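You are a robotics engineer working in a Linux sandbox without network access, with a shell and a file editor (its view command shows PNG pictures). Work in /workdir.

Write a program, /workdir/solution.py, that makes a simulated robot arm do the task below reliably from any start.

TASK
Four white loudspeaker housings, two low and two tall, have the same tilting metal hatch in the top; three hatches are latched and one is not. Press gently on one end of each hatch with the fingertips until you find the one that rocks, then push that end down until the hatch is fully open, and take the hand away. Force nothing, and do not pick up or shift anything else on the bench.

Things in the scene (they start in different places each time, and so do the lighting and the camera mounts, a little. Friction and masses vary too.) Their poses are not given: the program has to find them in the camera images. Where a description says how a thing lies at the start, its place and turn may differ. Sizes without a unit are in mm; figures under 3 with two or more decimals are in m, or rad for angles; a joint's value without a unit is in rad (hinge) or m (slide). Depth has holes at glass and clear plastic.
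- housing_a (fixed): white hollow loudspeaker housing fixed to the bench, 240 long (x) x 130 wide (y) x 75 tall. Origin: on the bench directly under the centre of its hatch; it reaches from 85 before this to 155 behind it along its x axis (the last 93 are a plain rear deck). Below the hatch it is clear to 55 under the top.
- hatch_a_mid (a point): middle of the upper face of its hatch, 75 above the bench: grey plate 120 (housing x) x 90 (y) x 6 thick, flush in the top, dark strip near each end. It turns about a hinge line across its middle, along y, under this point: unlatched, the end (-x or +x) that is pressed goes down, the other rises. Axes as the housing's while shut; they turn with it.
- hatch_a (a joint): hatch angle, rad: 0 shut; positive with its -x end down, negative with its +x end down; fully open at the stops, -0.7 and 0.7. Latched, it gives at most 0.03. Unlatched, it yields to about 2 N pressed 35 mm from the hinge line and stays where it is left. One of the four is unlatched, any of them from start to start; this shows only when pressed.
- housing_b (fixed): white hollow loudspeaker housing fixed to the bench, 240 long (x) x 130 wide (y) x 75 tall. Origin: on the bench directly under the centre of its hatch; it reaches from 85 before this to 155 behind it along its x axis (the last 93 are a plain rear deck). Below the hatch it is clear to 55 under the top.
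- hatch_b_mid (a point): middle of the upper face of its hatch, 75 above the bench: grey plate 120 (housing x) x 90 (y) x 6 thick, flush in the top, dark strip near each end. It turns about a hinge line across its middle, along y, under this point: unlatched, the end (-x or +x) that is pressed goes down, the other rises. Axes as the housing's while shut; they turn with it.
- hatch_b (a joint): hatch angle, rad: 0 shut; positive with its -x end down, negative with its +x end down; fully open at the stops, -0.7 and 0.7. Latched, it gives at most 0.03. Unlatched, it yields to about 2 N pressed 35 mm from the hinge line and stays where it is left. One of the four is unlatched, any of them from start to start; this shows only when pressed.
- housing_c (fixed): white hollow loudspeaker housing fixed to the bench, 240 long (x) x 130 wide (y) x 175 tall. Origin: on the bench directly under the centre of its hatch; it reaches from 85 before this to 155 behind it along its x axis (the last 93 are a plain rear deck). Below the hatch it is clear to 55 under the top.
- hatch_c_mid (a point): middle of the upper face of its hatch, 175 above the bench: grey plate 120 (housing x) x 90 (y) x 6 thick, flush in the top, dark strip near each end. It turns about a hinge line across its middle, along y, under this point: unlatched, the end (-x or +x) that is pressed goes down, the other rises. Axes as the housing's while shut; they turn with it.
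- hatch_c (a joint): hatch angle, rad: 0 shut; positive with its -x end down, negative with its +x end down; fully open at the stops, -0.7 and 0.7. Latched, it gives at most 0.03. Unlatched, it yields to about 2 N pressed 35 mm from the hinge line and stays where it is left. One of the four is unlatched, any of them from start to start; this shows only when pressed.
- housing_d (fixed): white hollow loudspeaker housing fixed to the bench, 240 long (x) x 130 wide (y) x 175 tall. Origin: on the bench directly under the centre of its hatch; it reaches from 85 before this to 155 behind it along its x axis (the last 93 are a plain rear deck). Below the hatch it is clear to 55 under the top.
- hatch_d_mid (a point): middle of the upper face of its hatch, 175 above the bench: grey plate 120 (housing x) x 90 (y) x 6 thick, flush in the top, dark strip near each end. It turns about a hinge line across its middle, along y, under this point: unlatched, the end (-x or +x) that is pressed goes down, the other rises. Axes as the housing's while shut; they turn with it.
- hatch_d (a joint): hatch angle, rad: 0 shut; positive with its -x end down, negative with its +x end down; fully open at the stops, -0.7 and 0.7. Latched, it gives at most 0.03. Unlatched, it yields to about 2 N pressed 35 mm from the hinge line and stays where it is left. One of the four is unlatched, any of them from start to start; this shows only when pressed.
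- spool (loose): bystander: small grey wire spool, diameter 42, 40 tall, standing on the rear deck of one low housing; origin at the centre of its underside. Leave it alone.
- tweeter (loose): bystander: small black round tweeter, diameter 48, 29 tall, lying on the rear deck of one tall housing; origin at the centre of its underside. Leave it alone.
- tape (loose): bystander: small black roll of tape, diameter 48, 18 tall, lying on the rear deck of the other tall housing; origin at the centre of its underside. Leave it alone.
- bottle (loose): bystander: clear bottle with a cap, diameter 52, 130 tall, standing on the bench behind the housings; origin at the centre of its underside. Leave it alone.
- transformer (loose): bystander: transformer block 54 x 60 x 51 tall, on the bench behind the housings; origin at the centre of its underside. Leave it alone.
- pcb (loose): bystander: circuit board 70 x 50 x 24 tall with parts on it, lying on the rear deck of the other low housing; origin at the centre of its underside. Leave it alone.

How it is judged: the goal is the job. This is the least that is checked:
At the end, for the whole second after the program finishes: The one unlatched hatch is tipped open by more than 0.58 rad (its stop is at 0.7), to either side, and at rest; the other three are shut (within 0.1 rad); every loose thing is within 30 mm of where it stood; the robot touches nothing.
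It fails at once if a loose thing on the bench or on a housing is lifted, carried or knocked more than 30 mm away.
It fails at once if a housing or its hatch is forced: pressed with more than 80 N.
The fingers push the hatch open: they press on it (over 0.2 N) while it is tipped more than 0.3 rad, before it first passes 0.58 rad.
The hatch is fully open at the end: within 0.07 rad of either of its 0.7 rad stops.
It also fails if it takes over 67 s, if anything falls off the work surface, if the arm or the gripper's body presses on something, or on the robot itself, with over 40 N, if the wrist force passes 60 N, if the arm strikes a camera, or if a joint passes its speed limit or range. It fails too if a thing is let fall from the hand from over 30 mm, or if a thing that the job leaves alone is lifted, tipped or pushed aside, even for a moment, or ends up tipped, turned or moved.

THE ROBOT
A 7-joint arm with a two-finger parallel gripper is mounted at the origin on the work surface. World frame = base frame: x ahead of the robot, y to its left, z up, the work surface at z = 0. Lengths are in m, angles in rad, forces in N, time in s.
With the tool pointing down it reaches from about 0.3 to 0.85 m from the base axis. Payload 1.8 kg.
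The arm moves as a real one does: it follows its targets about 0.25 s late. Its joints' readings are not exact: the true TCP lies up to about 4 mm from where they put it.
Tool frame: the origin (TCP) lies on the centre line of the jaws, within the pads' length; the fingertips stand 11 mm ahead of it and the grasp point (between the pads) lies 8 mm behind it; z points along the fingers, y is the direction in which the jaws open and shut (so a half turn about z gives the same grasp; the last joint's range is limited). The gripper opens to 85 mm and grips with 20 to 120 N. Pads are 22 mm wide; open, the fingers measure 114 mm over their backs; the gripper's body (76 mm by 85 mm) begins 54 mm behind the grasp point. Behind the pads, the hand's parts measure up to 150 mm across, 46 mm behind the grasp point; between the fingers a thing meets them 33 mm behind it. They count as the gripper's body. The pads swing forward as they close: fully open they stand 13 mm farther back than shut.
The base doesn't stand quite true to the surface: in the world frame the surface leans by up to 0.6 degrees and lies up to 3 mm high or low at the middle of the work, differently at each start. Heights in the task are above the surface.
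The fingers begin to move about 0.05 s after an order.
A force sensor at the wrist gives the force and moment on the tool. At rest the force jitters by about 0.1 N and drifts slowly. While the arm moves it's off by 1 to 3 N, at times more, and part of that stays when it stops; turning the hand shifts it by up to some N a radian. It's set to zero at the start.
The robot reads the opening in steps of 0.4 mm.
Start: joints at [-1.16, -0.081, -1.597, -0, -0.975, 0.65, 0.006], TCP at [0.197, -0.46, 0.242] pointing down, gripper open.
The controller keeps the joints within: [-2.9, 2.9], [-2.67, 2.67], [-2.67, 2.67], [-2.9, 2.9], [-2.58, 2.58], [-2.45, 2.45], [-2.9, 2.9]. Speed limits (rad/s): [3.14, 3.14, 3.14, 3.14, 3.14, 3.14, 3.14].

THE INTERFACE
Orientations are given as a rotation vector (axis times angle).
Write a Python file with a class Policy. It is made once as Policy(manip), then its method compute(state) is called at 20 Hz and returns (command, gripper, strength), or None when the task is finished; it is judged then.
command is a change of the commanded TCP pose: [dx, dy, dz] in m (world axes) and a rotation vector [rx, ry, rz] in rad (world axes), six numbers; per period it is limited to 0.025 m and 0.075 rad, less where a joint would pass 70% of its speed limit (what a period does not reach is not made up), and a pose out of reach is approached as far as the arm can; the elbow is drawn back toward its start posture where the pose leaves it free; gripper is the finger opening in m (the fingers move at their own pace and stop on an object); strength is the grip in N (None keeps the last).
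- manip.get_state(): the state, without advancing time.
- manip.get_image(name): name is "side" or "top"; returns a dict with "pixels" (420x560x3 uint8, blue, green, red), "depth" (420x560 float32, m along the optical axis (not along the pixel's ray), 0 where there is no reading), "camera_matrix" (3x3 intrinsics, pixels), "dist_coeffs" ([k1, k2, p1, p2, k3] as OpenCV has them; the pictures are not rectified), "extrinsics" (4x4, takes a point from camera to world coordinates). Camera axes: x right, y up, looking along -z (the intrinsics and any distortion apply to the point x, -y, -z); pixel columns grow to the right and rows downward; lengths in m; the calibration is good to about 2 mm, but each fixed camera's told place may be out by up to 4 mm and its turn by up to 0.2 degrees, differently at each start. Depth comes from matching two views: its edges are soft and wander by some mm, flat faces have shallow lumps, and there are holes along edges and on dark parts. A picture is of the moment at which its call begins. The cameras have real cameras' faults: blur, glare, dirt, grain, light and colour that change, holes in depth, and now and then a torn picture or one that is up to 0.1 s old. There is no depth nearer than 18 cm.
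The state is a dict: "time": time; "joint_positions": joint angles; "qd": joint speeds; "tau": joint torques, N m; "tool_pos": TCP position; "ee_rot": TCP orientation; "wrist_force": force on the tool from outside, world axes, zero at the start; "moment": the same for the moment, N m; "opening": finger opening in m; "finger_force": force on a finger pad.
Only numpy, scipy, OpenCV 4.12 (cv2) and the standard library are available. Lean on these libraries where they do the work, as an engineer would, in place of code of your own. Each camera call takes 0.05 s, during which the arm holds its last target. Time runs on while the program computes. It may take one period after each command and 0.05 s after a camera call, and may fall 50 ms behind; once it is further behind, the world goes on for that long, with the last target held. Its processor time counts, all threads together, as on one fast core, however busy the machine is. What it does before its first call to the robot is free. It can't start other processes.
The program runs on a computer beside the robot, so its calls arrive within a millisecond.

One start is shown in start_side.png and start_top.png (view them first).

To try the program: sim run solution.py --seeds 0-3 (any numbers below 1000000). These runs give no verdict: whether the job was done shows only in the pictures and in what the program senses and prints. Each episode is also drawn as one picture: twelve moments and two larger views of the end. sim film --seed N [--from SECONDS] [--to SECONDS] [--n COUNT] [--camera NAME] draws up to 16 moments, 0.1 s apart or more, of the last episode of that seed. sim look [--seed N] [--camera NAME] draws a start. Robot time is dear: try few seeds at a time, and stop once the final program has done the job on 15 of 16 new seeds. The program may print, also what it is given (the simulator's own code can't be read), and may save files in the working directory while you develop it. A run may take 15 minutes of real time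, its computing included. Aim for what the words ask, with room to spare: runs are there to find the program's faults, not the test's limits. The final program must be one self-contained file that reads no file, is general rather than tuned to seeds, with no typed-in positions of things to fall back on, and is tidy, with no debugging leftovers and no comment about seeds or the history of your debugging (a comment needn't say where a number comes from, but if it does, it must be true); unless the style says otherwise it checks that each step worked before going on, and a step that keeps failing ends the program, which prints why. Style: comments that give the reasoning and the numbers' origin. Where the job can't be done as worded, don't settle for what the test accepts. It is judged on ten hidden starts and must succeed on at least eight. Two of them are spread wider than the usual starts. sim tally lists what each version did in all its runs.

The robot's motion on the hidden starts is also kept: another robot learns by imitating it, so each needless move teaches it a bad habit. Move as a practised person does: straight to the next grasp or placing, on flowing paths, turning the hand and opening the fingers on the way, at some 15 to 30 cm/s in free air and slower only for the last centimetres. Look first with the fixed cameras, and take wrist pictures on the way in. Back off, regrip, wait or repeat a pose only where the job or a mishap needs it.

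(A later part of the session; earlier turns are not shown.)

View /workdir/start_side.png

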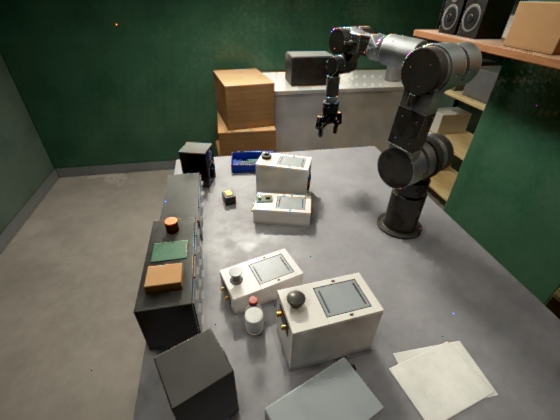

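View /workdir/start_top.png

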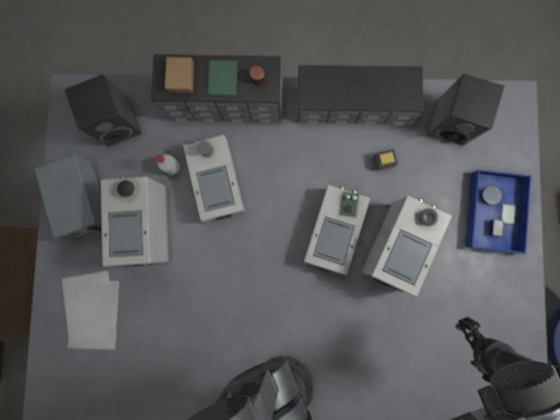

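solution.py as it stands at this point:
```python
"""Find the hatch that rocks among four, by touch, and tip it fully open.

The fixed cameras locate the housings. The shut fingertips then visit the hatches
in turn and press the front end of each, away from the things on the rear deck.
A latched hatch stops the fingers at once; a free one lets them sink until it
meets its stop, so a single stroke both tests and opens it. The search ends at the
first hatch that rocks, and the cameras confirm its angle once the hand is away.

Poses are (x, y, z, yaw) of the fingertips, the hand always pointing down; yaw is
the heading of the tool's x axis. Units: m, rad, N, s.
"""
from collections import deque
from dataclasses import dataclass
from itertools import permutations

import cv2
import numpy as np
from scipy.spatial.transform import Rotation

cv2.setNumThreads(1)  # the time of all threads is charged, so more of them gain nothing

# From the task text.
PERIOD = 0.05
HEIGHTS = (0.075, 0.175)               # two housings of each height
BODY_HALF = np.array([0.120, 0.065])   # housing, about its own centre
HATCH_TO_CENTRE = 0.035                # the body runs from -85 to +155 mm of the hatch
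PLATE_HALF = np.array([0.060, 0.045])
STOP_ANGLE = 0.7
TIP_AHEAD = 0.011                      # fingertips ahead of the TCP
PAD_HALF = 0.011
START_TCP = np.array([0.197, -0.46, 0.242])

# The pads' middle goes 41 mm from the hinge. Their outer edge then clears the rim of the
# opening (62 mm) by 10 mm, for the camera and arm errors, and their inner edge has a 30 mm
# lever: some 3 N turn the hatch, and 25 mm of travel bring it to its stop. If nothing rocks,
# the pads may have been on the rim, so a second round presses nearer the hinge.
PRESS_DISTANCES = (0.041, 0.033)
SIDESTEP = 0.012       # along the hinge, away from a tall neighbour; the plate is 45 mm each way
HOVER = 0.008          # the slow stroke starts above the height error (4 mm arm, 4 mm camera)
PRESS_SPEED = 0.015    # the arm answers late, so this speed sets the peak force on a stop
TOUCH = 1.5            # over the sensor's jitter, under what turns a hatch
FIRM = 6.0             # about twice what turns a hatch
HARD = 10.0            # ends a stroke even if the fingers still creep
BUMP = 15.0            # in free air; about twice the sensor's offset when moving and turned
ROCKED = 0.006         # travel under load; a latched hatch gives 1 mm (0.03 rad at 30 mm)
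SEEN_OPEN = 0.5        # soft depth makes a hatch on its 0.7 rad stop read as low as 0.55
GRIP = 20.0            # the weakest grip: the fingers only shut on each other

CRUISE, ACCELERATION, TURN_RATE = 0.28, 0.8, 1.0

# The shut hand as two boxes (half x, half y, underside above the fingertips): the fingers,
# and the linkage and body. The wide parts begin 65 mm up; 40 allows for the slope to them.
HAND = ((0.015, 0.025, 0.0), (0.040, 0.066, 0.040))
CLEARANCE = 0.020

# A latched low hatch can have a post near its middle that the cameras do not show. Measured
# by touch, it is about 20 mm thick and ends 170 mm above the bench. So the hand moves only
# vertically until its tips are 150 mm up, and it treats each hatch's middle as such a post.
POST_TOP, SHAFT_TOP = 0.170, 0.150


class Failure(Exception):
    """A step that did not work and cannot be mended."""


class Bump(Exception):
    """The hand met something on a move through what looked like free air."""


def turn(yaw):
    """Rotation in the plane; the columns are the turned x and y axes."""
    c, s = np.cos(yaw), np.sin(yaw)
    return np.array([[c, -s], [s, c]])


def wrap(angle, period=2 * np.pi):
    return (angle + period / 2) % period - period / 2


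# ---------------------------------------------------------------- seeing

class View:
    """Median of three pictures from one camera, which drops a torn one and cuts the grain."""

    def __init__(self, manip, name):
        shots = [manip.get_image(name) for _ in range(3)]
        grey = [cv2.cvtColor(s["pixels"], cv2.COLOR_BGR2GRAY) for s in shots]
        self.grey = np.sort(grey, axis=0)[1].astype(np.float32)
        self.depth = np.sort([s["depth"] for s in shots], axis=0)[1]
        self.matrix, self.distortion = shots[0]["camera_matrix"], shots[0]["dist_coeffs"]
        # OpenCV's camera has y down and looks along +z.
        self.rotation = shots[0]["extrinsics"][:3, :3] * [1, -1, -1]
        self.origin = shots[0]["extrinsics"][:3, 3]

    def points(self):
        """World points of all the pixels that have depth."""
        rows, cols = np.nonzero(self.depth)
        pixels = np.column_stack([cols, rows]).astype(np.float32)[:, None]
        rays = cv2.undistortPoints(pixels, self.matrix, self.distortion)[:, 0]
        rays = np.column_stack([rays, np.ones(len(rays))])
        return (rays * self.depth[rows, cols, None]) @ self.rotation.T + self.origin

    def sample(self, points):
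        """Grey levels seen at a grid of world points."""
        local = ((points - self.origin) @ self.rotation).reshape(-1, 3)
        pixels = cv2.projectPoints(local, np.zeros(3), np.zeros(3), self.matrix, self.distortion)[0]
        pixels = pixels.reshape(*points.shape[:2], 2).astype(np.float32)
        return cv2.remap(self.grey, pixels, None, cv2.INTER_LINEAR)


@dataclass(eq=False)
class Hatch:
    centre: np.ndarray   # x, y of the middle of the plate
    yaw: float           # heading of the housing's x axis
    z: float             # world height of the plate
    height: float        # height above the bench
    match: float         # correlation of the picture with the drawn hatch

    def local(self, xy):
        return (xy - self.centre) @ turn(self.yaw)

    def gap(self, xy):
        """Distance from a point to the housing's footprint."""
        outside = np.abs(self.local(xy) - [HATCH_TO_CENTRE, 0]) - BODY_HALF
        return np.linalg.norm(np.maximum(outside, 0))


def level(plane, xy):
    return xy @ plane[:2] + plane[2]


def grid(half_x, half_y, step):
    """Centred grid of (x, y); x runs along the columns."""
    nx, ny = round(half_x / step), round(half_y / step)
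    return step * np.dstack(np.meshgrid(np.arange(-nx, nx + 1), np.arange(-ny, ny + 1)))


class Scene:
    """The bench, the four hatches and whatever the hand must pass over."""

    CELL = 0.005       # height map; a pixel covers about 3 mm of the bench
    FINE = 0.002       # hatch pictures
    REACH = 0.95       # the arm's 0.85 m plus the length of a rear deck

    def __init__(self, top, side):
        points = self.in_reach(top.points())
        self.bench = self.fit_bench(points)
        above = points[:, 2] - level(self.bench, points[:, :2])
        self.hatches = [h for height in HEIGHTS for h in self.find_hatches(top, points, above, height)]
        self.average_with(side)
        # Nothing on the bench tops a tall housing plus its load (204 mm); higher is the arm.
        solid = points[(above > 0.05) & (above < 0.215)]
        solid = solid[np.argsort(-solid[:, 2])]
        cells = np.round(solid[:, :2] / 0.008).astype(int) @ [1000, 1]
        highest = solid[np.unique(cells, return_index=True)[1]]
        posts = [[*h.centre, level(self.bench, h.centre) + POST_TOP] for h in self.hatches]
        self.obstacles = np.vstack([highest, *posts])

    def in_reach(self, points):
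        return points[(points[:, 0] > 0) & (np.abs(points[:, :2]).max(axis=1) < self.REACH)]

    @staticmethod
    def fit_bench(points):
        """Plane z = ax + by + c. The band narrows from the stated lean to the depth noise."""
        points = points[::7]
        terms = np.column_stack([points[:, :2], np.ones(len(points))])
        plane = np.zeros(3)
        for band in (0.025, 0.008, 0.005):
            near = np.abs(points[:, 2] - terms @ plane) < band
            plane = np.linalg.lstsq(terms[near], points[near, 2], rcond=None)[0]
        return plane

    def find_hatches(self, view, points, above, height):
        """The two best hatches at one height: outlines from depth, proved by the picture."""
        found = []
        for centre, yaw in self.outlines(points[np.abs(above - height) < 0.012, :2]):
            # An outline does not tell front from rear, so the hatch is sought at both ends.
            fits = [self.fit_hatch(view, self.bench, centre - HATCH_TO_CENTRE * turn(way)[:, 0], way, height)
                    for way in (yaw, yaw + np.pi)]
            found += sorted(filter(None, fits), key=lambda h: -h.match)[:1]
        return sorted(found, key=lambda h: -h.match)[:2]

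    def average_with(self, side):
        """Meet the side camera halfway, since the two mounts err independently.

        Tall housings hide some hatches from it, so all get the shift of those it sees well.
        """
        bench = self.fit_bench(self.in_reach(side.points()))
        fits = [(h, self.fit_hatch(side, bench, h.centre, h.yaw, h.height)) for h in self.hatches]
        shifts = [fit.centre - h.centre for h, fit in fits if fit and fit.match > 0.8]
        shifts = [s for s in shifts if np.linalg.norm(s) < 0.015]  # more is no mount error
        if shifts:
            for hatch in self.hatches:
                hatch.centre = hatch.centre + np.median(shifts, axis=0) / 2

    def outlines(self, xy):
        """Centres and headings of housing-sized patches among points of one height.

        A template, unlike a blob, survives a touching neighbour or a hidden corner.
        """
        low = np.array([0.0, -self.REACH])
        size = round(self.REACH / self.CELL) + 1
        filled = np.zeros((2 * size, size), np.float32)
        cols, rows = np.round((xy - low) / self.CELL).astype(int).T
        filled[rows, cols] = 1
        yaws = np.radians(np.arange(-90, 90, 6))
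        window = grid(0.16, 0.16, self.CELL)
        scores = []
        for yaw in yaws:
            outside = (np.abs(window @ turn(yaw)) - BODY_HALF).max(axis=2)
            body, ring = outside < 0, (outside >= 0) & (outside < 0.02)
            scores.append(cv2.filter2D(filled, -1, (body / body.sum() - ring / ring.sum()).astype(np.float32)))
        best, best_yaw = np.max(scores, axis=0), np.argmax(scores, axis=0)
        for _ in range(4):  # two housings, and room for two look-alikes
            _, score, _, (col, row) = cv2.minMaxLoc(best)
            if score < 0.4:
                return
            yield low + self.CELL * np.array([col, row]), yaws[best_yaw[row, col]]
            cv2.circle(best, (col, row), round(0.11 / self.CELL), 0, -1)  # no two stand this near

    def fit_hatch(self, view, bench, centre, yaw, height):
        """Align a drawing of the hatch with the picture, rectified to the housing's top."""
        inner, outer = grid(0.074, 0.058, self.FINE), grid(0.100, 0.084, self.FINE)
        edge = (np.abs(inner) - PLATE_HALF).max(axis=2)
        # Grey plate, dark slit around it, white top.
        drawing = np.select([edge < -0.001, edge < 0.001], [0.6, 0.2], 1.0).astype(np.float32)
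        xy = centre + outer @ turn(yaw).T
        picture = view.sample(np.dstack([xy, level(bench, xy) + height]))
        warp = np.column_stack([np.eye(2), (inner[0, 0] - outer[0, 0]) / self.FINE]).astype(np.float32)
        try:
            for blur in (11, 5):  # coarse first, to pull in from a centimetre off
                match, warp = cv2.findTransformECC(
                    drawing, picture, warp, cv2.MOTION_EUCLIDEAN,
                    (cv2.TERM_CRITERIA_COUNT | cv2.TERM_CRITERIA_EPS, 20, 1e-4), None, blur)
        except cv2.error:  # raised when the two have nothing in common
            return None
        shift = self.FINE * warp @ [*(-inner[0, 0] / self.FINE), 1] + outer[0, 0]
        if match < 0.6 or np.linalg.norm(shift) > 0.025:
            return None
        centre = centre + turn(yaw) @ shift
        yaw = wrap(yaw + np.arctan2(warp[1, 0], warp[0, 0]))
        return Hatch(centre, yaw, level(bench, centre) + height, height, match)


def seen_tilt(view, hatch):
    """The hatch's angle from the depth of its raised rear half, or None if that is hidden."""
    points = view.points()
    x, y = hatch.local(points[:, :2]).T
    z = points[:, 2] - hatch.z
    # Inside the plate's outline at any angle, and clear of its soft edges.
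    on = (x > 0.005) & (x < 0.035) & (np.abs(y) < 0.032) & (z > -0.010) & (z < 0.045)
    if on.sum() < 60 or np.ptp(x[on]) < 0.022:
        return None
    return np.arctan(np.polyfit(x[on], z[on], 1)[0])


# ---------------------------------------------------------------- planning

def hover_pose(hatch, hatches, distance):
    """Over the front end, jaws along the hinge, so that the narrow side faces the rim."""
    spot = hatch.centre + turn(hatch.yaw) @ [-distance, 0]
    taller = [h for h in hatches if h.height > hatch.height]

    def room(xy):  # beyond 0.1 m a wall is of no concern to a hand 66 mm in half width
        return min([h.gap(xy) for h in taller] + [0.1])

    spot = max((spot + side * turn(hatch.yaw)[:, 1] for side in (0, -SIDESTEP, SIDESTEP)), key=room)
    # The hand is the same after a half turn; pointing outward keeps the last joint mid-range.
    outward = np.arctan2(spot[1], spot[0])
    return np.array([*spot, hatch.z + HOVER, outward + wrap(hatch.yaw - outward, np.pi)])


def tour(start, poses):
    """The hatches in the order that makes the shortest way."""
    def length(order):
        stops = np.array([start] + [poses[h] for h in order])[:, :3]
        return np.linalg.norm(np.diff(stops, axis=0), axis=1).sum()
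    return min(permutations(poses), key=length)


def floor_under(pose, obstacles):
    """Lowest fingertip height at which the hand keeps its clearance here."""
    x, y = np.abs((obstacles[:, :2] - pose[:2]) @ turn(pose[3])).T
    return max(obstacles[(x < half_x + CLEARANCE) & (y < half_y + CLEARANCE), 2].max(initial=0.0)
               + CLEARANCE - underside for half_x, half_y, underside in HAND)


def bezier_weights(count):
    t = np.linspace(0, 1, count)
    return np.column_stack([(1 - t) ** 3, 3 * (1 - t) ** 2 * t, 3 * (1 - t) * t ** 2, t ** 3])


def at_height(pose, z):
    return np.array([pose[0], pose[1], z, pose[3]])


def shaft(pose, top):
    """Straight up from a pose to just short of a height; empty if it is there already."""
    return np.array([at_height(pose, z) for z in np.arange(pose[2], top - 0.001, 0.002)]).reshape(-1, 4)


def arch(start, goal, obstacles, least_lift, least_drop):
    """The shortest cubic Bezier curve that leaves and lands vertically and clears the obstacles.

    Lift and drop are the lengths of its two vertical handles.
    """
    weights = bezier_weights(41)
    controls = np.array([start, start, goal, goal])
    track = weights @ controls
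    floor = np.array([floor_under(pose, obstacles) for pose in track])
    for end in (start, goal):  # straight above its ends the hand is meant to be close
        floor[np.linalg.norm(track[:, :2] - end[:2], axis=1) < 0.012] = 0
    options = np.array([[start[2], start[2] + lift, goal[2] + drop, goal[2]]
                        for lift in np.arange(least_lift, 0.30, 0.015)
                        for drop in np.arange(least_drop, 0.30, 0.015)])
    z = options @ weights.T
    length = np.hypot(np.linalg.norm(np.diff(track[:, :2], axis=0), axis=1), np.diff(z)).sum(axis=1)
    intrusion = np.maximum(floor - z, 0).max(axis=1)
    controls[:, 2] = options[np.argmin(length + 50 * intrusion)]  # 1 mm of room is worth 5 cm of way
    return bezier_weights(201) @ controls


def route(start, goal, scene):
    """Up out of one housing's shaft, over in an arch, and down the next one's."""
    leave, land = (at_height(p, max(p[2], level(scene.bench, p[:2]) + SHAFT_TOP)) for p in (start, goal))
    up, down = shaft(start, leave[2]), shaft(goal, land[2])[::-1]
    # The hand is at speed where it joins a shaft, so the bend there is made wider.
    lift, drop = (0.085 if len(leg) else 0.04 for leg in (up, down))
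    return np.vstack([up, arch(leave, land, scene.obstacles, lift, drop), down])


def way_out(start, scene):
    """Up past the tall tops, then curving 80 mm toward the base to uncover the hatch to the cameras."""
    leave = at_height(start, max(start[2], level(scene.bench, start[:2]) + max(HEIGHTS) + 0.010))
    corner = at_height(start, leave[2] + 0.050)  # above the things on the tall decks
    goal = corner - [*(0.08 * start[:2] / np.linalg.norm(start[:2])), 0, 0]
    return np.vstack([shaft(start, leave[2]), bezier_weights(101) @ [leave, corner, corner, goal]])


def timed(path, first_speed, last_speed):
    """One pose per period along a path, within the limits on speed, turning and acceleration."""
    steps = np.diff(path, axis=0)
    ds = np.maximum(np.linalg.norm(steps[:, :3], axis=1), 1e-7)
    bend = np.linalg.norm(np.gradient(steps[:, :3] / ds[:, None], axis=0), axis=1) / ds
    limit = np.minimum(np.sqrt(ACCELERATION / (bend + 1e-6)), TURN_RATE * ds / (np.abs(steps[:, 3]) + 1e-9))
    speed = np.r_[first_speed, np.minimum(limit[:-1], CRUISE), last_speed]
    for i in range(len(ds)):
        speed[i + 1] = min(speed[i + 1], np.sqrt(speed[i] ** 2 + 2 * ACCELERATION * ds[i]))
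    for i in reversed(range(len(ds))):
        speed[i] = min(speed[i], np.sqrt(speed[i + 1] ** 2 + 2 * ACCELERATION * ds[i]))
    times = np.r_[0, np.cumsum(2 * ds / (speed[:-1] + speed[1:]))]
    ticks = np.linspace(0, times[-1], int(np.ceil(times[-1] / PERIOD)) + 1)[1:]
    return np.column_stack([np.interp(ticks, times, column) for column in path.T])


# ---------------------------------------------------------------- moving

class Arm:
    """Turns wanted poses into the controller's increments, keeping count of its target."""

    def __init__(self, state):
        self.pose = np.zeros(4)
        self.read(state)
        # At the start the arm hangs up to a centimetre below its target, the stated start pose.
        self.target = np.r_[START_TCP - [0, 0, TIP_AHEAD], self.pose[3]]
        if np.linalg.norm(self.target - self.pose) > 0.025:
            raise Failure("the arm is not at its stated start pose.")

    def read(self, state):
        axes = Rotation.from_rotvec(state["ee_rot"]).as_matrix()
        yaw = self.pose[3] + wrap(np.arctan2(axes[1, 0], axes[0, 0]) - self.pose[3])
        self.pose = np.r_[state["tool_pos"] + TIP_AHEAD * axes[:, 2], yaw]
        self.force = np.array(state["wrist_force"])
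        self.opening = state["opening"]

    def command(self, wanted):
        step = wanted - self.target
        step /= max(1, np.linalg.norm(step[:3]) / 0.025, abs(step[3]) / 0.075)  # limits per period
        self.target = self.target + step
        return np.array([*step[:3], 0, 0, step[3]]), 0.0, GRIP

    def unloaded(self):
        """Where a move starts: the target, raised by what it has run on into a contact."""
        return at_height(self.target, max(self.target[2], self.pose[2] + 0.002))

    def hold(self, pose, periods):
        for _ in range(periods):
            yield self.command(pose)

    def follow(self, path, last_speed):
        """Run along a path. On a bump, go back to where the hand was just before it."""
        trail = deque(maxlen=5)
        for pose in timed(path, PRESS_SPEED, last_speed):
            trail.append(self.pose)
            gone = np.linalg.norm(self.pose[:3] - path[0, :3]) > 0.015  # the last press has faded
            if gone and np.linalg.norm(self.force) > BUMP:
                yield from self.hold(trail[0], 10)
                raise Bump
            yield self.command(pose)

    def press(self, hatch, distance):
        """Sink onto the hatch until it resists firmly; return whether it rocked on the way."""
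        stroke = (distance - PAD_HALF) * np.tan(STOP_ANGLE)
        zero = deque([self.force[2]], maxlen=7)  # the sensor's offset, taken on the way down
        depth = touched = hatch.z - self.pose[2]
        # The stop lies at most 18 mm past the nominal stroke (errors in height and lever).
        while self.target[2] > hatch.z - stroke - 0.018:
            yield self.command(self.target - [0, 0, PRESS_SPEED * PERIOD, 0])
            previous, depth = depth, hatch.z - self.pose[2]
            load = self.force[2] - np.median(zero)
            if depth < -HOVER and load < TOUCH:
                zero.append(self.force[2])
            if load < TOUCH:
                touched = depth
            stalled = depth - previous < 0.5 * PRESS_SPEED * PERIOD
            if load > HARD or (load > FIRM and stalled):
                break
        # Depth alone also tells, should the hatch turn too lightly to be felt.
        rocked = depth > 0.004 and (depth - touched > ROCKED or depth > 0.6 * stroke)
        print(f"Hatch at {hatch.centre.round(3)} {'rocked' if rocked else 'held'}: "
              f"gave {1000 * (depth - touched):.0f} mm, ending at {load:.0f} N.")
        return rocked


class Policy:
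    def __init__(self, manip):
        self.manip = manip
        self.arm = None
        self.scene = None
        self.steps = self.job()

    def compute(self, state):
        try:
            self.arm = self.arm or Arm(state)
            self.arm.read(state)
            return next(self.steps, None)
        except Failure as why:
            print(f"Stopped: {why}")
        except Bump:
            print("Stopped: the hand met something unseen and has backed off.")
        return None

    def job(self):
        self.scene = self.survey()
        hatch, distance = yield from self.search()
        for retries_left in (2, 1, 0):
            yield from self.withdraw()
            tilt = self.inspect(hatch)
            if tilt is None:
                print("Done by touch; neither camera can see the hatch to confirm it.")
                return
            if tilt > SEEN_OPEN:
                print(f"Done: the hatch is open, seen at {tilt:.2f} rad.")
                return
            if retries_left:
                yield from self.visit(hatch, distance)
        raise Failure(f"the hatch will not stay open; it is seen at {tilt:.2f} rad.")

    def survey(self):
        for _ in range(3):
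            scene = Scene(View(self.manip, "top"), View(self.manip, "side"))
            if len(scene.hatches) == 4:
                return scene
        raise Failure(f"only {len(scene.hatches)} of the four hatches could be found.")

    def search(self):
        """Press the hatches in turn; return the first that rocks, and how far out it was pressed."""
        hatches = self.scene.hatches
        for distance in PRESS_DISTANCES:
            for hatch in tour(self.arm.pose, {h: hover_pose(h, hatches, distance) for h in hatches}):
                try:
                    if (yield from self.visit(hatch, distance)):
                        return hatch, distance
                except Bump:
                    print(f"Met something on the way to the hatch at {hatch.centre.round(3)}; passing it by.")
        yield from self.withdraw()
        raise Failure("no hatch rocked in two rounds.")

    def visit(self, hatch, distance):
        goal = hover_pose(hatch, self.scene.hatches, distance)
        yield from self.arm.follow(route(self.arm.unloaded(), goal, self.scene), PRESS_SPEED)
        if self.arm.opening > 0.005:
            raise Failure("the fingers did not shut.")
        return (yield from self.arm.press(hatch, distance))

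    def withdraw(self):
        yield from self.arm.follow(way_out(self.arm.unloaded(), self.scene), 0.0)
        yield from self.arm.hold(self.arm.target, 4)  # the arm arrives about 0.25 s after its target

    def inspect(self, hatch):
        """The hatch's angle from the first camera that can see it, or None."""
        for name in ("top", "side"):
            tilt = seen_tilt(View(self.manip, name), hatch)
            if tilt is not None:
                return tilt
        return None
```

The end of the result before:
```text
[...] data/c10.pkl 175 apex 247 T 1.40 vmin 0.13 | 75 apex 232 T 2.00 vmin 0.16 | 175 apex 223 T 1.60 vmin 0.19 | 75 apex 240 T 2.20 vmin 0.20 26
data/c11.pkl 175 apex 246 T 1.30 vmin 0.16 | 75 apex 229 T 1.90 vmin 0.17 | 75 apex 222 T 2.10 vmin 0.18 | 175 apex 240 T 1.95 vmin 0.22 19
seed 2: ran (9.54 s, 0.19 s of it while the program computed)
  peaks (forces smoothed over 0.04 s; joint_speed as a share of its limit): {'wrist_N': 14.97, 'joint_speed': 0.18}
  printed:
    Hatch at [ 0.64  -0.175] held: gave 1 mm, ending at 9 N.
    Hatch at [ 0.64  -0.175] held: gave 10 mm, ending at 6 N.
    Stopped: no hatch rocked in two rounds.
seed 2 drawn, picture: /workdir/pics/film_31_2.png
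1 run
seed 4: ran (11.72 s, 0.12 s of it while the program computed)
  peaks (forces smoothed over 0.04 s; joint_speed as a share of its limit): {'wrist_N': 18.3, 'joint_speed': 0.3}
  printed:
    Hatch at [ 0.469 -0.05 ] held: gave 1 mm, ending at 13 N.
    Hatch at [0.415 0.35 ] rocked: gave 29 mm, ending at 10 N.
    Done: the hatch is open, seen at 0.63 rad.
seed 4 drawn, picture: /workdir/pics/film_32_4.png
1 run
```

```bash
cd /workdir; python3 - <<'E'
s=open('solution.py').read()
def rep(a,b):
    global s
    assert s.count(a)==1,a
    s=s.replace(a,b)
def between(a,b,new):
    global s
    i=s.index(a);j=s.index(b,i)
    s=s[:i]+new+s[j:]
between("# A latched low hatch","class Failure",'''# Over a low hatch there can be a solid obstacle that the cameras do not show. Measured by
# touch, it is about 20 mm across, near the hatch's middle, and its top is 170 mm above the
# bench. So the hand keeps to a vertical shaft until its tips are 150 mm up, and plans its
# arches as if every hatch had such an obstacle.
UNSEEN_TOP, SHAFT_TOP = 0.170, 0.150


''')
rep("posts = [[*h.centre, level(self.bench, h.centre) + POST_TOP]","unseen = [[*h.centre, level(self.bench, h.centre) + UNSEEN_TOP]")
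rep("*posts]","*unseen]")
rep("GRIP = 20.0 ","SEEN_SHUT = 0.2        # and a shut one up to 0.16 off level\nGRIP = 20.0 ")
rep("        # Depth alone also tells, should the hatch turn too lightly to be felt.\n","        # Load met above the plate is not the hatch; a deep stroke counts even if too light to feel.\n")
between("    def job(self):","    def survey",'''    def job(self):
        self.scene = self.survey()
        hatches = self.scene.hatches
        for distance in PRESS_DISTANCES:
            for hatch in tour(self.arm.pose, {h: hover_pose(h, hatches, distance) for h in hatches}):
                try:
                    rocked = yield from self.visit(hatch, distance)
                except Bump:
                    print(f"Met something on the way to the hatch at {hatch.centre.round(3)}; passing it by.")
                    continue
                if rocked and (yield from self.finish(hatch, distance)):
                    return
        yield from self.withdraw()
        raise Failure("no hatch rocked in two rounds.")

''')
between("    def search(self):","    def visit",'''    def finish(self, hatch, distance):
        """Take the hand away and look; press again if the hatch is ajar. False if it never moved."""
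        for retries_left in (2, 1, 0):
            yield from self.withdraw()
            tilt = self.inspect(hatch)
            if tilt is None:
                print("Done by touch; neither camera can see the hatch to confirm it.")
                return True
            if tilt > SEEN_OPEN:
                print(f"Done: the hatch is open, seen at {tilt:.2f} rad.")
                return True
            if tilt < SEEN_SHUT:
                print("The cameras show that hatch still shut; searching on.")
                return False
            if retries_left:
                yield from self.visit(hatch, distance)
        raise Failure(f"the hatch will not open fully; it is seen at {tilt:.2f} rad.")

''')
open('solution.py','w').write(s)
E
sim run solution.py --seeds 100-107
```

```text
seed 100: ran (7.99 s, 0.19 s of it while the program computed)
  peaks (forces smoothed over 0.04 s; joint_speed as a share of its limit): {'wrist_N': 13.82, 'joint_speed': 0.22}
  printed:
    Hatch at [ 0.411 -0.396] rocked: gave 27 mm, ending at 6 N.
    Done: the hatch is open, seen at 0.70 rad.
seed 101: ran (7.68 s, 0.13 s of it while the program computed)
  peaks (forces smoothed over 0.04 s; joint_speed as a share of its limit): {'wrist_N': 13.22, 'joint_speed': 0.18}
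  printed:
    Hatch at [ 0.342 -0.289] rocked: gave 27 mm, ending at 10 N.
    Done: the hatch is open, seen at 0.71 rad.
seed 102: ran (7.53 s, 0.38 s of it while the program computed)
  peaks (forces smoothed over 0.04 s; joint_speed as a share of its limit): {'wrist_N': 12.95, 'joint_speed': 0.24}
  printed:
    Hatch at [ 0.397 -0.388] rocked: gave 23 mm, ending at 8 N.
    Done: the hatch is open, seen at 0.76 rad.
seed 103: ran (10.07 s, 0.22 s of it while the program computed)
  peaks (forces smoothed over 0.04 s; joint_speed as a share of its limit): {'wrist_N': 13.7, 'joint_speed': 0.24}
  printed:
    Hatch at [ 0.333 -0.391] held: gave 1 mm, ending at 9 N.
    Hatch at [ 0.449 -0.077] rocked: gave 27 mm, ending at 8 N.
    Done: the hatch is open, seen at 0.70 rad.
seed 104: ran (8.02 s, 0.23 s of it while the program computed)
  peaks (forces smoothed over 0.04 s; joint_speed as a share of its limit): {'wrist_N': 13.01, 'joint_speed': 0.18}
  printed:
    Hatch at [ 0.455 -0.365] rocked: gave 28 mm, ending at 6 N.
    Done: the hatch is open, seen at 0.72 rad.
seed 105: ran (7.68 s, 0.23 s of it while the program computed)
  peaks (forces smoothed over 0.04 s; joint_speed as a share of its limit): {'wrist_N': 13.93, 'joint_speed': 0.17}
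  printed:
    Hatch at [ 0.519 -0.323] rocked: gave 25 mm, ending at 10 N.
    Done: the hatch is open, seen at 0.72 rad.
seed 106: ran (8.36 s, 0.21 s of it while the program computed)
  peaks (forces smoothed over 0.04 s; joint_speed as a share of its limit): {'wrist_N': 13.46, 'joint_speed': 0.22}
  printed:
    Hatch at [ 0.586 -0.302] rocked: gave 25 mm, ending at 10 N.
    Done: the hatch is open, seen at 0.70 rad.
seed 107: ran (8.05 s, 0.2 s of it while the program computed)
  peaks (forces smoothed over 0.04 s; joint_speed as a share of its limit): {'wrist_N': 12.63, 'joint_speed': 0.27}
  printed:
    Hatch at [ 0.367 -0.455] rocked: gave 27 mm, ending at 6 N.
    Done: the hatch is open, seen at 0.66 rad.
seed 100 drawn, picture: /workdir/pics/film_40_100.png
seed 101 drawn, picture: /workdir/pics/film_40_101.png
seed 102 drawn, picture: /workdir/pics/film_40_102.png
seed 103 drawn, picture: /workdir/pics/film_40_103.png
seed 104 drawn, picture: /workdir/pics/film_40_104.png
seed 105 drawn, picture: /workdir/pics/film_40_105.png
seed 106 drawn, picture: /workdir/pics/film_40_106.png
seed 107 drawn, picture: /workdir/pics/film_40_107.png
8 run
```

```bash
cd /workdir; sim run solution.py --seeds 108-115 | grep -v drawn; python3 - <<'E'
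import cv2,glob,numpy as np
t=[cv2.imread(glob.glob('pics/film_*_%d.png'%s)[0])[675:,:600][40:400,20:580] for s in range(100,116)]
for k in(0,1): cv2.imwrite('end%d.png'%k,np.vstack([np.hstack(t[8*k+i:8*k+i+2]) for i in range(0,8,2)]))
E
```

View /workdir/end0.png

View /workdir/end1.png

View /workdir/pics/film_40_103.png

```text
seed 108: ran (8.15 s, 0.25 s of it while the program computed)
  peaks (forces smoothed over 0.04 s; joint_speed as a share of its limit): {'wrist_N': 12.79, 'joint_speed': 0.24}
  printed:
    Hatch at [ 0.429 -0.395] rocked: gave 25 mm, ending at 7 N.
    Done: the hatch is open, seen at 0.71 rad.
seed 109: ran (7.6 s, 0.2 s of it while the program computed)
  peaks (forces smoothed over 0.04 s; joint_speed as a share of its limit): {'wrist_N': 10.77, 'joint_speed': 0.16}
  printed:
    Hatch at [ 0.522 -0.428] rocked: gave 28 mm, ending at 6 N.
    Done: the hatch is open, seen at 0.68 rad.
seed 110: ran (10.67 s, 0.23 s of it while the program computed)
  peaks (forces smoothed over 0.04 s; joint_speed as a share of its limit): {'wrist_N': 12.64, 'joint_speed': 0.24}
  printed:
    Hatch at [ 0.325 -0.356] held: gave 1 mm, ending at 7 N.
    Hatch at [ 0.599 -0.162] rocked: gave 27 mm, ending at 10 N.
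    Done: the hatch is open, seen at 0.67 rad.
seed 111: stopped at 2.47 s: the arm or the gripper's body pressed on something with over 40 N (gripper body on post_c) (2.47 s, 0.2 s of it while the program computed)
  peaks (forces smoothed over 0.04 s; joint_speed as a share of its limit): {'wrist_N': 39.56, 'joint_speed': 0.17}
  printed:
    Hatch at [ 0.427 -0.289] held: gave 8 mm, ending at 28 N.
seed 112: ran (7.61 s, 0.16 s of it while the program computed)
  peaks (forces smoothed over 0.04 s; joint_speed as a share of its limit): {'wrist_N': 13.7, 'joint_speed': 0.22}
  printed:
    Hatch at [ 0.432 -0.414] rocked: gave 27 mm, ending at 11 N.
    Done: the hatch is open, seen at 0.68 rad.
seed 113: ran (12.11 s, 0.21 s of it while the program computed)
  peaks (forces smoothed over 0.04 s; joint_speed as a share of its limit): {'wrist_N': 13.35, 'joint_speed': 0.27}
  printed:
    Hatch at [ 0.395 -0.267] held: gave 1 mm, ending at 9 N.
    Hatch at [ 0.465 -0.031] held: gave 1 mm, ending at 8 N.
    Hatch at [0.459 0.22 ] rocked: gave 22 mm, ending at 10 N.
    Done: the hatch is open, seen at 0.73 rad.
seed 114: ran (7.52 s, 0.17 s of it while the program computed)
  peaks (forces smoothed over 0.04 s; joint_speed as a share of its limit): {'wrist_N': 11.75, 'joint_speed': 0.26}
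  printed:
    Hatch at [ 0.461 -0.449] rocked: gave 28 mm, ending at 9 N.
    Done: the hatch is open, seen at 0.68 rad.
seed 115: ran (7.02 s, 0.17 s of it while the program computed)
  peaks (forces smoothed over 0.04 s; joint_speed as a share of its limit): {'wrist_N': 15.74, 'joint_speed': 0.18}
  printed:
    Hatch at [ 0.439 -0.283] rocked: gave 25 mm, ending at 12 N.
    Done: the hatch is open, seen at 0.69 rad.
8 run
```

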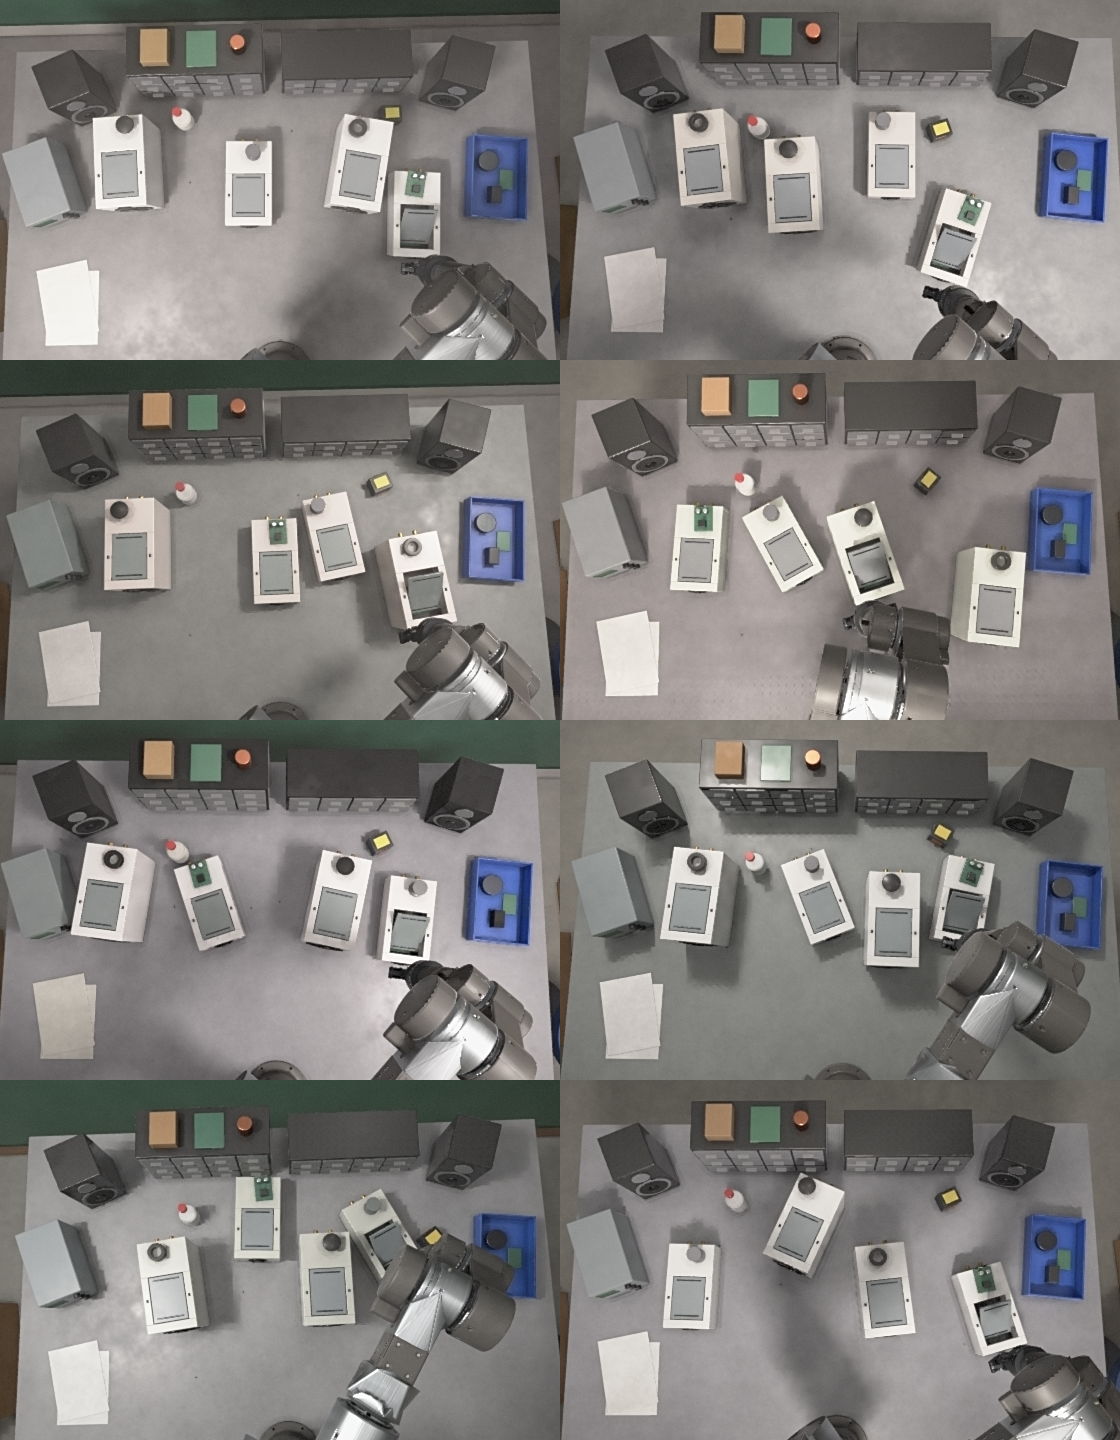

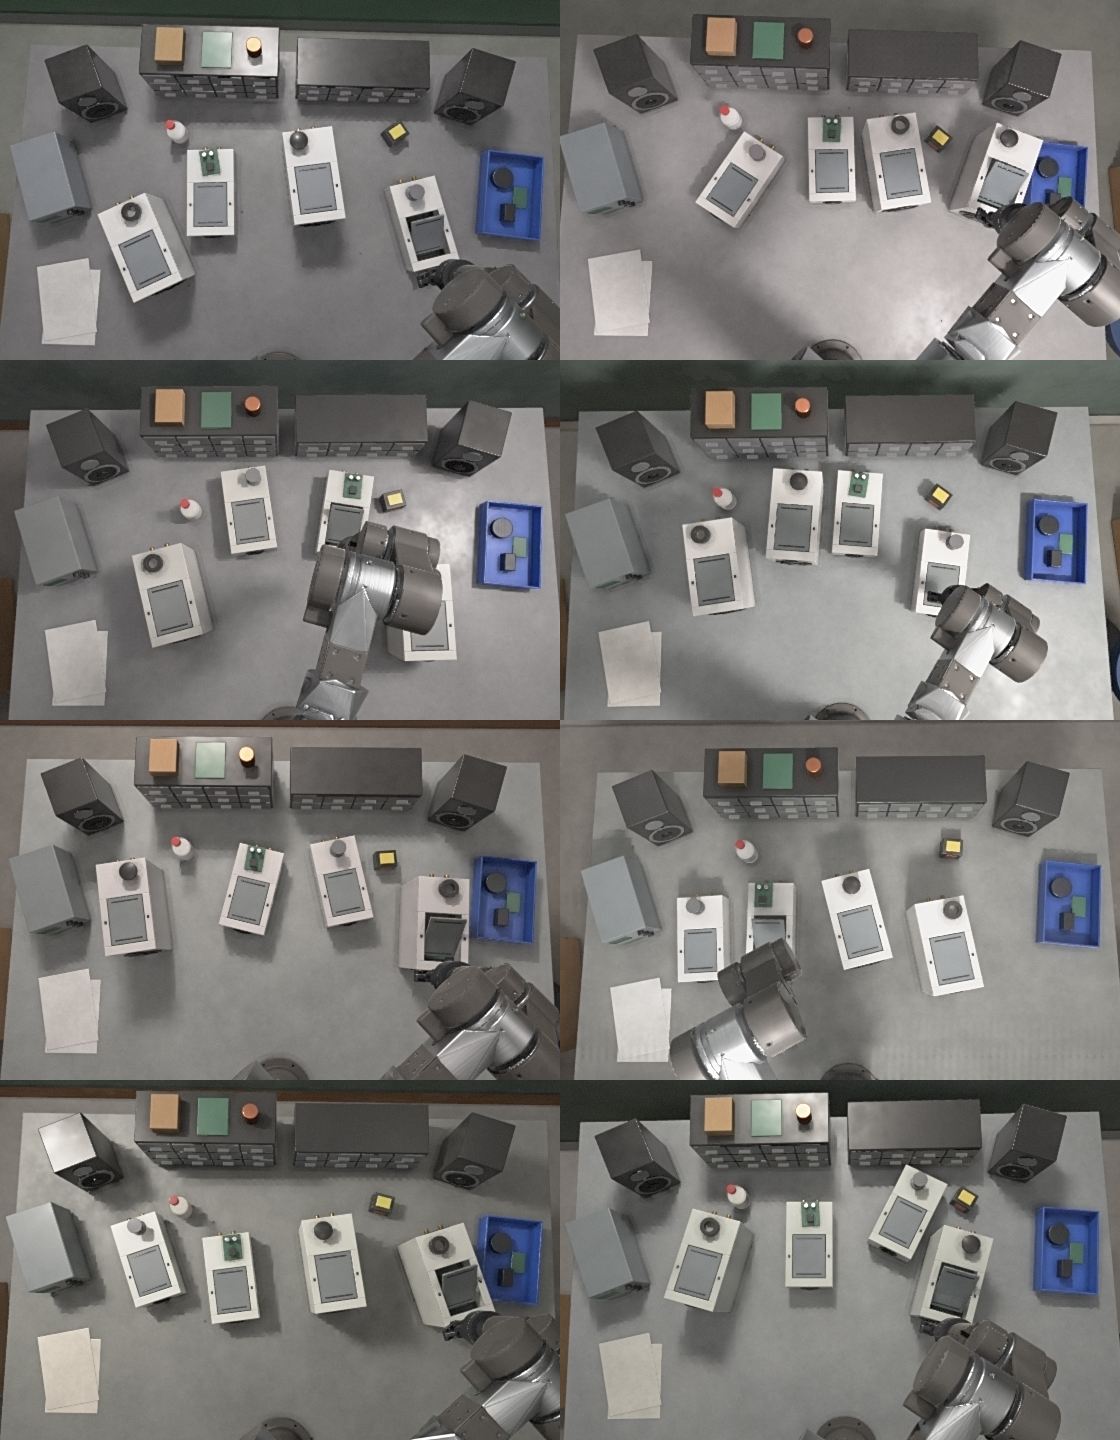

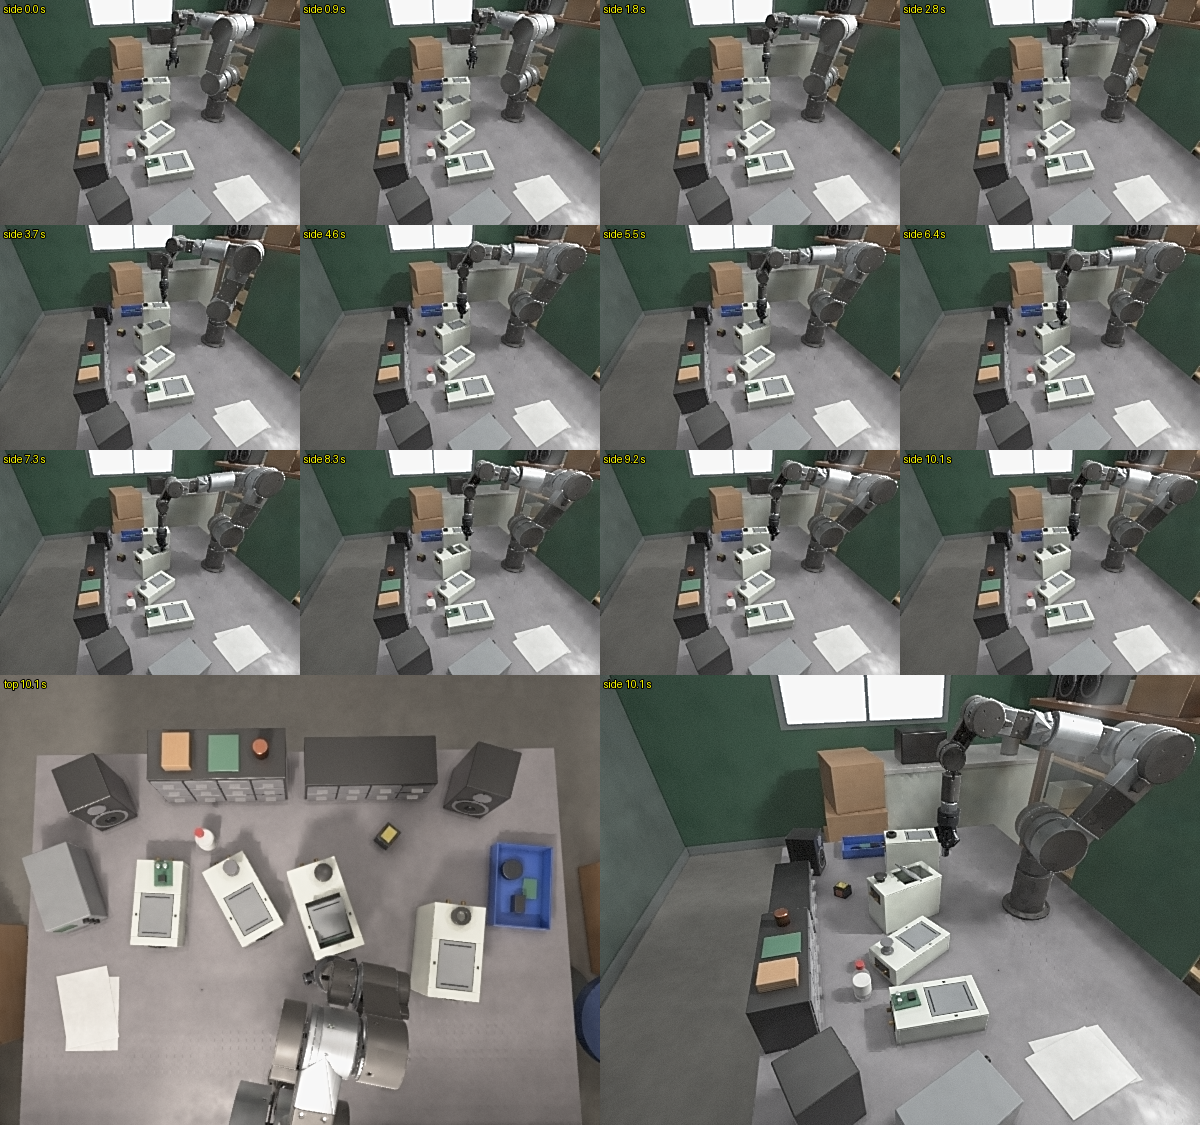

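```bash
cd /workdir; mkdir -p dev; for f in *.py *.txt *.png; do case $f in solution.py|start_*) ;; *) mv $f dev/;; esac; done; mv data dev/; rm -rf __pycache__; ls; sim tally; sed -n 1,70p solution.py; sed -n '/^class Arm/,$p' solution.py; grep -n -i "seed\|debug\|open(" solution.py
```

```text
dev
pics
solution.py
start_side.png
start_top.png
version 1, cap.py: 12 runs, on seeds 0-11; peak wrist force 1 N, highest fall 0 mm, largest shift of a thing to be left alone 0 mm
version 2, idn.py: 1 runs, on seeds 0; peak wrist force 2 N, highest fall 0 mm, largest shift of a thing to be left alone 0 mm
version 3, dbg.py: 2 runs, on seeds 0-1; peak wrist force 20 N, highest fall 0 mm, largest shift of a thing to be left alone 0 mm
version 4, dbg.py: 2 runs, on seeds 0-1; peak wrist force 20 N, highest fall 0 mm, largest shift of a thing to be left alone 0 mm
version 5, both.py: 4 runs, on seeds 0-3; peak wrist force 62 N, highest fall 0 mm, largest shift of a thing to be left alone 0 mm
version 6, g.py: 1 runs, on seeds 2; peak wrist force 53 N, highest fall 0 mm, largest shift of a thing to be left alone 0 mm
version 7, sweep.py: 1 runs, on seeds 2; peak wrist force 11 N, highest fall 0 mm, largest shift of a thing to be left alone 0 mm
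version 8, front.py: 4 runs, on seeds 4-7; peak wrist force 25 N, highest fall 0 mm, largest shift of a thing to be left alone 0 mm
version 9, sweep.py: 1 runs, on seeds 4; peak wrist force 15 N, highest fall 0 mm, largest shift of a thing to be left alone 0 mm
version 10, dbg.py: 2 runs, on seeds 7-8; peak wrist force 14 N, highest fall 0 mm, largest shift of a thing to be left alone 0 mm
version 11, held.py: 2 runs, on seeds 2,4; peak wrist force 18 N, highest fall 0 mm, largest shift of a thing to be left alone 0 mm
version 12, solution.py as it stands: 16 runs, on seeds 100-115; peak wrist force 40 N, highest fall 0 mm, largest shift of a thing to be left alone 0 mm
"""Find the hatch that rocks among four, by touch, and tip it fully open.

The fixed cameras locate the housings. The shut fingertips then visit the hatches
in turn and press the front end of each, away from the things on the rear deck.
A latched hatch stops the fingers at once; a free one lets them sink until it
meets its stop, so a single stroke both tests and opens it. The search ends at the
first hatch that rocks, and the cameras confirm its angle once the hand is away.

Poses are (x, y, z, yaw) of the fingertips, the hand always pointing down; yaw is
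the heading of the tool's x axis. Units: m, rad, N, s.
"""
from collections import deque
from dataclasses import dataclass
from itertools import permutations

import cv2
import numpy as np
from scipy.spatial.transform import Rotation

cv2.setNumThreads(1)  # the time of all threads is charged, so more of them gain nothing

# From the task text.
PERIOD = 0.05
HEIGHTS = (0.075, 0.175)               # two housings of each height
BODY_HALF = np.array([0.120, 0.065])   # housing, about its own centre
HATCH_TO_CENTRE = 0.035                # the body runs from -85 to +155 mm of the hatch
PLATE_HALF = np.array([0.060, 0.045])
STOP_ANGLE = 0.7
TIP_AHEAD = 0.011                      # fingertips ahead of the TCP
PAD_HALF = 0.011
START_TCP = np.array([0.197, -0.46, 0.242])

# The pads' middle goes 41 mm from the hinge. Their outer edge then clears the rim of the
# opening (62 mm) by 10 mm, for the camera and arm errors, and their inner edge has a 30 mm
# lever: some 3 N turn the hatch, and 25 mm of travel bring it to its stop. If nothing rocks,
# the pads may have been on the rim, so a second round presses nearer the hinge.
PRESS_DISTANCES = (0.041, 0.033)
SIDESTEP = 0.012       # along the hinge, away from a tall neighbour; the plate is 45 mm each way
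HOVER = 0.008          # the slow stroke starts above the height error (4 mm arm, 4 mm camera)
PRESS_SPEED = 0.015    # the arm answers late, so this speed sets the peak force on a stop
TOUCH = 1.5            # over the sensor's jitter, under what turns a hatch
FIRM = 6.0             # about twice what turns a hatch
HARD = 10.0            # ends a stroke even if the fingers still creep
BUMP = 15.0            # in free air; about twice the sensor's offset when moving and turned
ROCKED = 0.006         # travel under load; a latched hatch gives 1 mm (0.03 rad at 30 mm)
SEEN_OPEN = 0.5        # soft depth makes a hatch on its 0.7 rad stop read as low as 0.55
SEEN_SHUT = 0.2        # and a shut one up to 0.16 off level
GRIP = 20.0            # the weakest grip: the fingers only shut on each other

CRUISE, ACCELERATION, TURN_RATE = 0.28, 0.8, 1.0

# The shut hand as two boxes (half x, half y, underside above the fingertips): the fingers,
# and the linkage and body. The wide parts begin 65 mm up; 40 allows for the slope to them.
HAND = ((0.015, 0.025, 0.0), (0.040, 0.066, 0.040))
CLEARANCE = 0.020

# Over a low hatch there can be a solid obstacle that the cameras do not show. Measured by
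# touch, it is about 20 mm across, near the hatch's middle, and its top is 170 mm above the
# bench. So the hand keeps to a vertical shaft until its tips are 150 mm up, and plans its
# arches as if every hatch had such an obstacle.
UNSEEN_TOP, SHAFT_TOP = 0.170, 0.150


class Failure(Exception):
    """A step that did not work and cannot be mended."""


class Bump(Exception):
    """The hand met something on a move through what looked like free air."""

class Arm:
    """Turns wanted poses into the controller's increments, keeping count of its target."""

    def __init__(self, state):
        self.pose = np.zeros(4)
        self.read(state)
        # At the start the arm hangs up to a centimetre below its target, the stated start pose.
        self.target = np.r_[START_TCP - [0, 0, TIP_AHEAD], self.pose[3]]
        if np.linalg.norm(self.target - self.pose) > 0.025:
            raise Failure("the arm is not at its stated start pose.")

    def read(self, state):
        axes = Rotation.from_rotvec(state["ee_rot"]).as_matrix()
        yaw = self.pose[3] + wrap(np.arctan2(axes[1, 0], axes[0, 0]) - self.pose[3])
        self.pose = np.r_[state["tool_pos"] + TIP_AHEAD * axes[:, 2], yaw]
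        self.force = np.array(state["wrist_force"])
        self.opening = state["opening"]

    def command(self, wanted):
        step = wanted - self.target
        step /= max(1, np.linalg.norm(step[:3]) / 0.025, abs(step[3]) / 0.075)  # limits per period
        self.target = self.target + step
        return np.array([*step[:3], 0, 0, step[3]]), 0.0, GRIP

    def unloaded(self):
        """Where a move starts: the target, raised by what it has run on into a contact."""
        return at_height(self.target, max(self.target[2], self.pose[2] + 0.002))

    def hold(self, pose, periods):
        for _ in range(periods):
            yield self.command(pose)

    def follow(self, path, last_speed):
        """Run along a path. On a bump, go back to where the hand was just before it."""
        trail = deque(maxlen=5)
        for pose in timed(path, PRESS_SPEED, last_speed):
            trail.append(self.pose)
            gone = np.linalg.norm(self.pose[:3] - path[0, :3]) > 0.015  # the last press has faded
            if gone and np.linalg.norm(self.force) > BUMP:
                yield from self.hold(trail[0], 10)
                raise Bump
            yield self.command(pose)

    def press(self, hatch, distance):
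        """Sink onto the hatch until it resists firmly; return whether it rocked on the way."""
        stroke = (distance - PAD_HALF) * np.tan(STOP_ANGLE)
        zero = deque([self.force[2]], maxlen=7)  # the sensor's offset, taken on the way down
        depth = touched = hatch.z - self.pose[2]
        # The stop lies at most 18 mm past the nominal stroke (errors in height and lever).
        while self.target[2] > hatch.z - stroke - 0.018:
            yield self.command(self.target - [0, 0, PRESS_SPEED * PERIOD, 0])
            previous, depth = depth, hatch.z - self.pose[2]
            load = self.force[2] - np.median(zero)
            if depth < -HOVER and load < TOUCH:
                zero.append(self.force[2])
            if load < TOUCH:
                touched = depth
            stalled = depth - previous < 0.5 * PRESS_SPEED * PERIOD
            if load > HARD or (load > FIRM and stalled):
                break
        # Load met above the plate is not the hatch; a deep stroke counts even if too light to feel.
        rocked = depth > 0.004 and (depth - touched > ROCKED or depth > 0.6 * stroke)
        print(f"Hatch at {hatch.centre.round(3)} {'rocked' if rocked else 'held'}: "
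              f"gave {1000 * (depth - touched):.0f} mm, ending at {load:.0f} N.")
        return rocked


class Policy:
    def __init__(self, manip):
        self.manip = manip
        self.arm = None
        self.scene = None
        self.steps = self.job()

    def compute(self, state):
        try:
            self.arm = self.arm or Arm(state)
            self.arm.read(state)
            return next(self.steps, None)
        except Failure as why:
            print(f"Stopped: {why}")
        except Bump:
            print("Stopped: the hand met something unseen and has backed off.")
        return None

    def job(self):
        self.scene = self.survey()
        hatches = self.scene.hatches
        for distance in PRESS_DISTANCES:
            for hatch in tour(self.arm.pose, {h: hover_pose(h, hatches, distance) for h in hatches}):
                try:
                    rocked = yield from self.visit(hatch, distance)
                except Bump:
                    print(f"Met something on the way to the hatch at {hatch.centre.round(3)}; passing it by.")
                    continue
                if rocked and (yield from self.finish(hatch, distance)):
                    return
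        yield from self.withdraw()
        raise Failure("no hatch rocked in two rounds.")

    def survey(self):
        for _ in range(3):
            scene = Scene(View(self.manip, "top"), View(self.manip, "side"))
            if len(scene.hatches) == 4:
                return scene
        raise Failure(f"only {len(scene.hatches)} of the four hatches could be found.")

    def finish(self, hatch, distance):
        """Take the hand away and look; press again if the hatch is ajar. False if it never moved."""
        for retries_left in (2, 1, 0):
            yield from self.withdraw()
            tilt = self.inspect(hatch)
            if tilt is None:
                print("Done by touch; neither camera can see the hatch to confirm it.")
                return True
            if tilt > SEEN_OPEN:
                print(f"Done: the hatch is open, seen at {tilt:.2f} rad.")
                return True
            if tilt < SEEN_SHUT:
                print("The cameras show that hatch still shut; searching on.")
                return False
            if retries_left:
                yield from self.visit(hatch, distance)
        raise Failure(f"the hatch will not open fully; it is seen at {tilt:.2f} rad.")

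    def visit(self, hatch, distance):
        goal = hover_pose(hatch, self.scene.hatches, distance)
        yield from self.arm.follow(route(self.arm.unloaded(), goal, self.scene), PRESS_SPEED)
        if self.arm.opening > 0.005:
            raise Failure("the fingers did not shut.")
        return (yield from self.arm.press(hatch, distance))

    def withdraw(self):
        yield from self.arm.follow(way_out(self.arm.unloaded(), self.scene), 0.0)
        yield from self.arm.hold(self.arm.target, 4)  # the arm arrives about 0.25 s after its target

    def inspect(self, hatch):
        """The hatch's angle from the first camera that can see it, or None."""
        for name in ("top", "side"):
            tilt = seen_tilt(View(self.manip, name), hatch)
            if tilt is not None:
                return tilt
        return None
```

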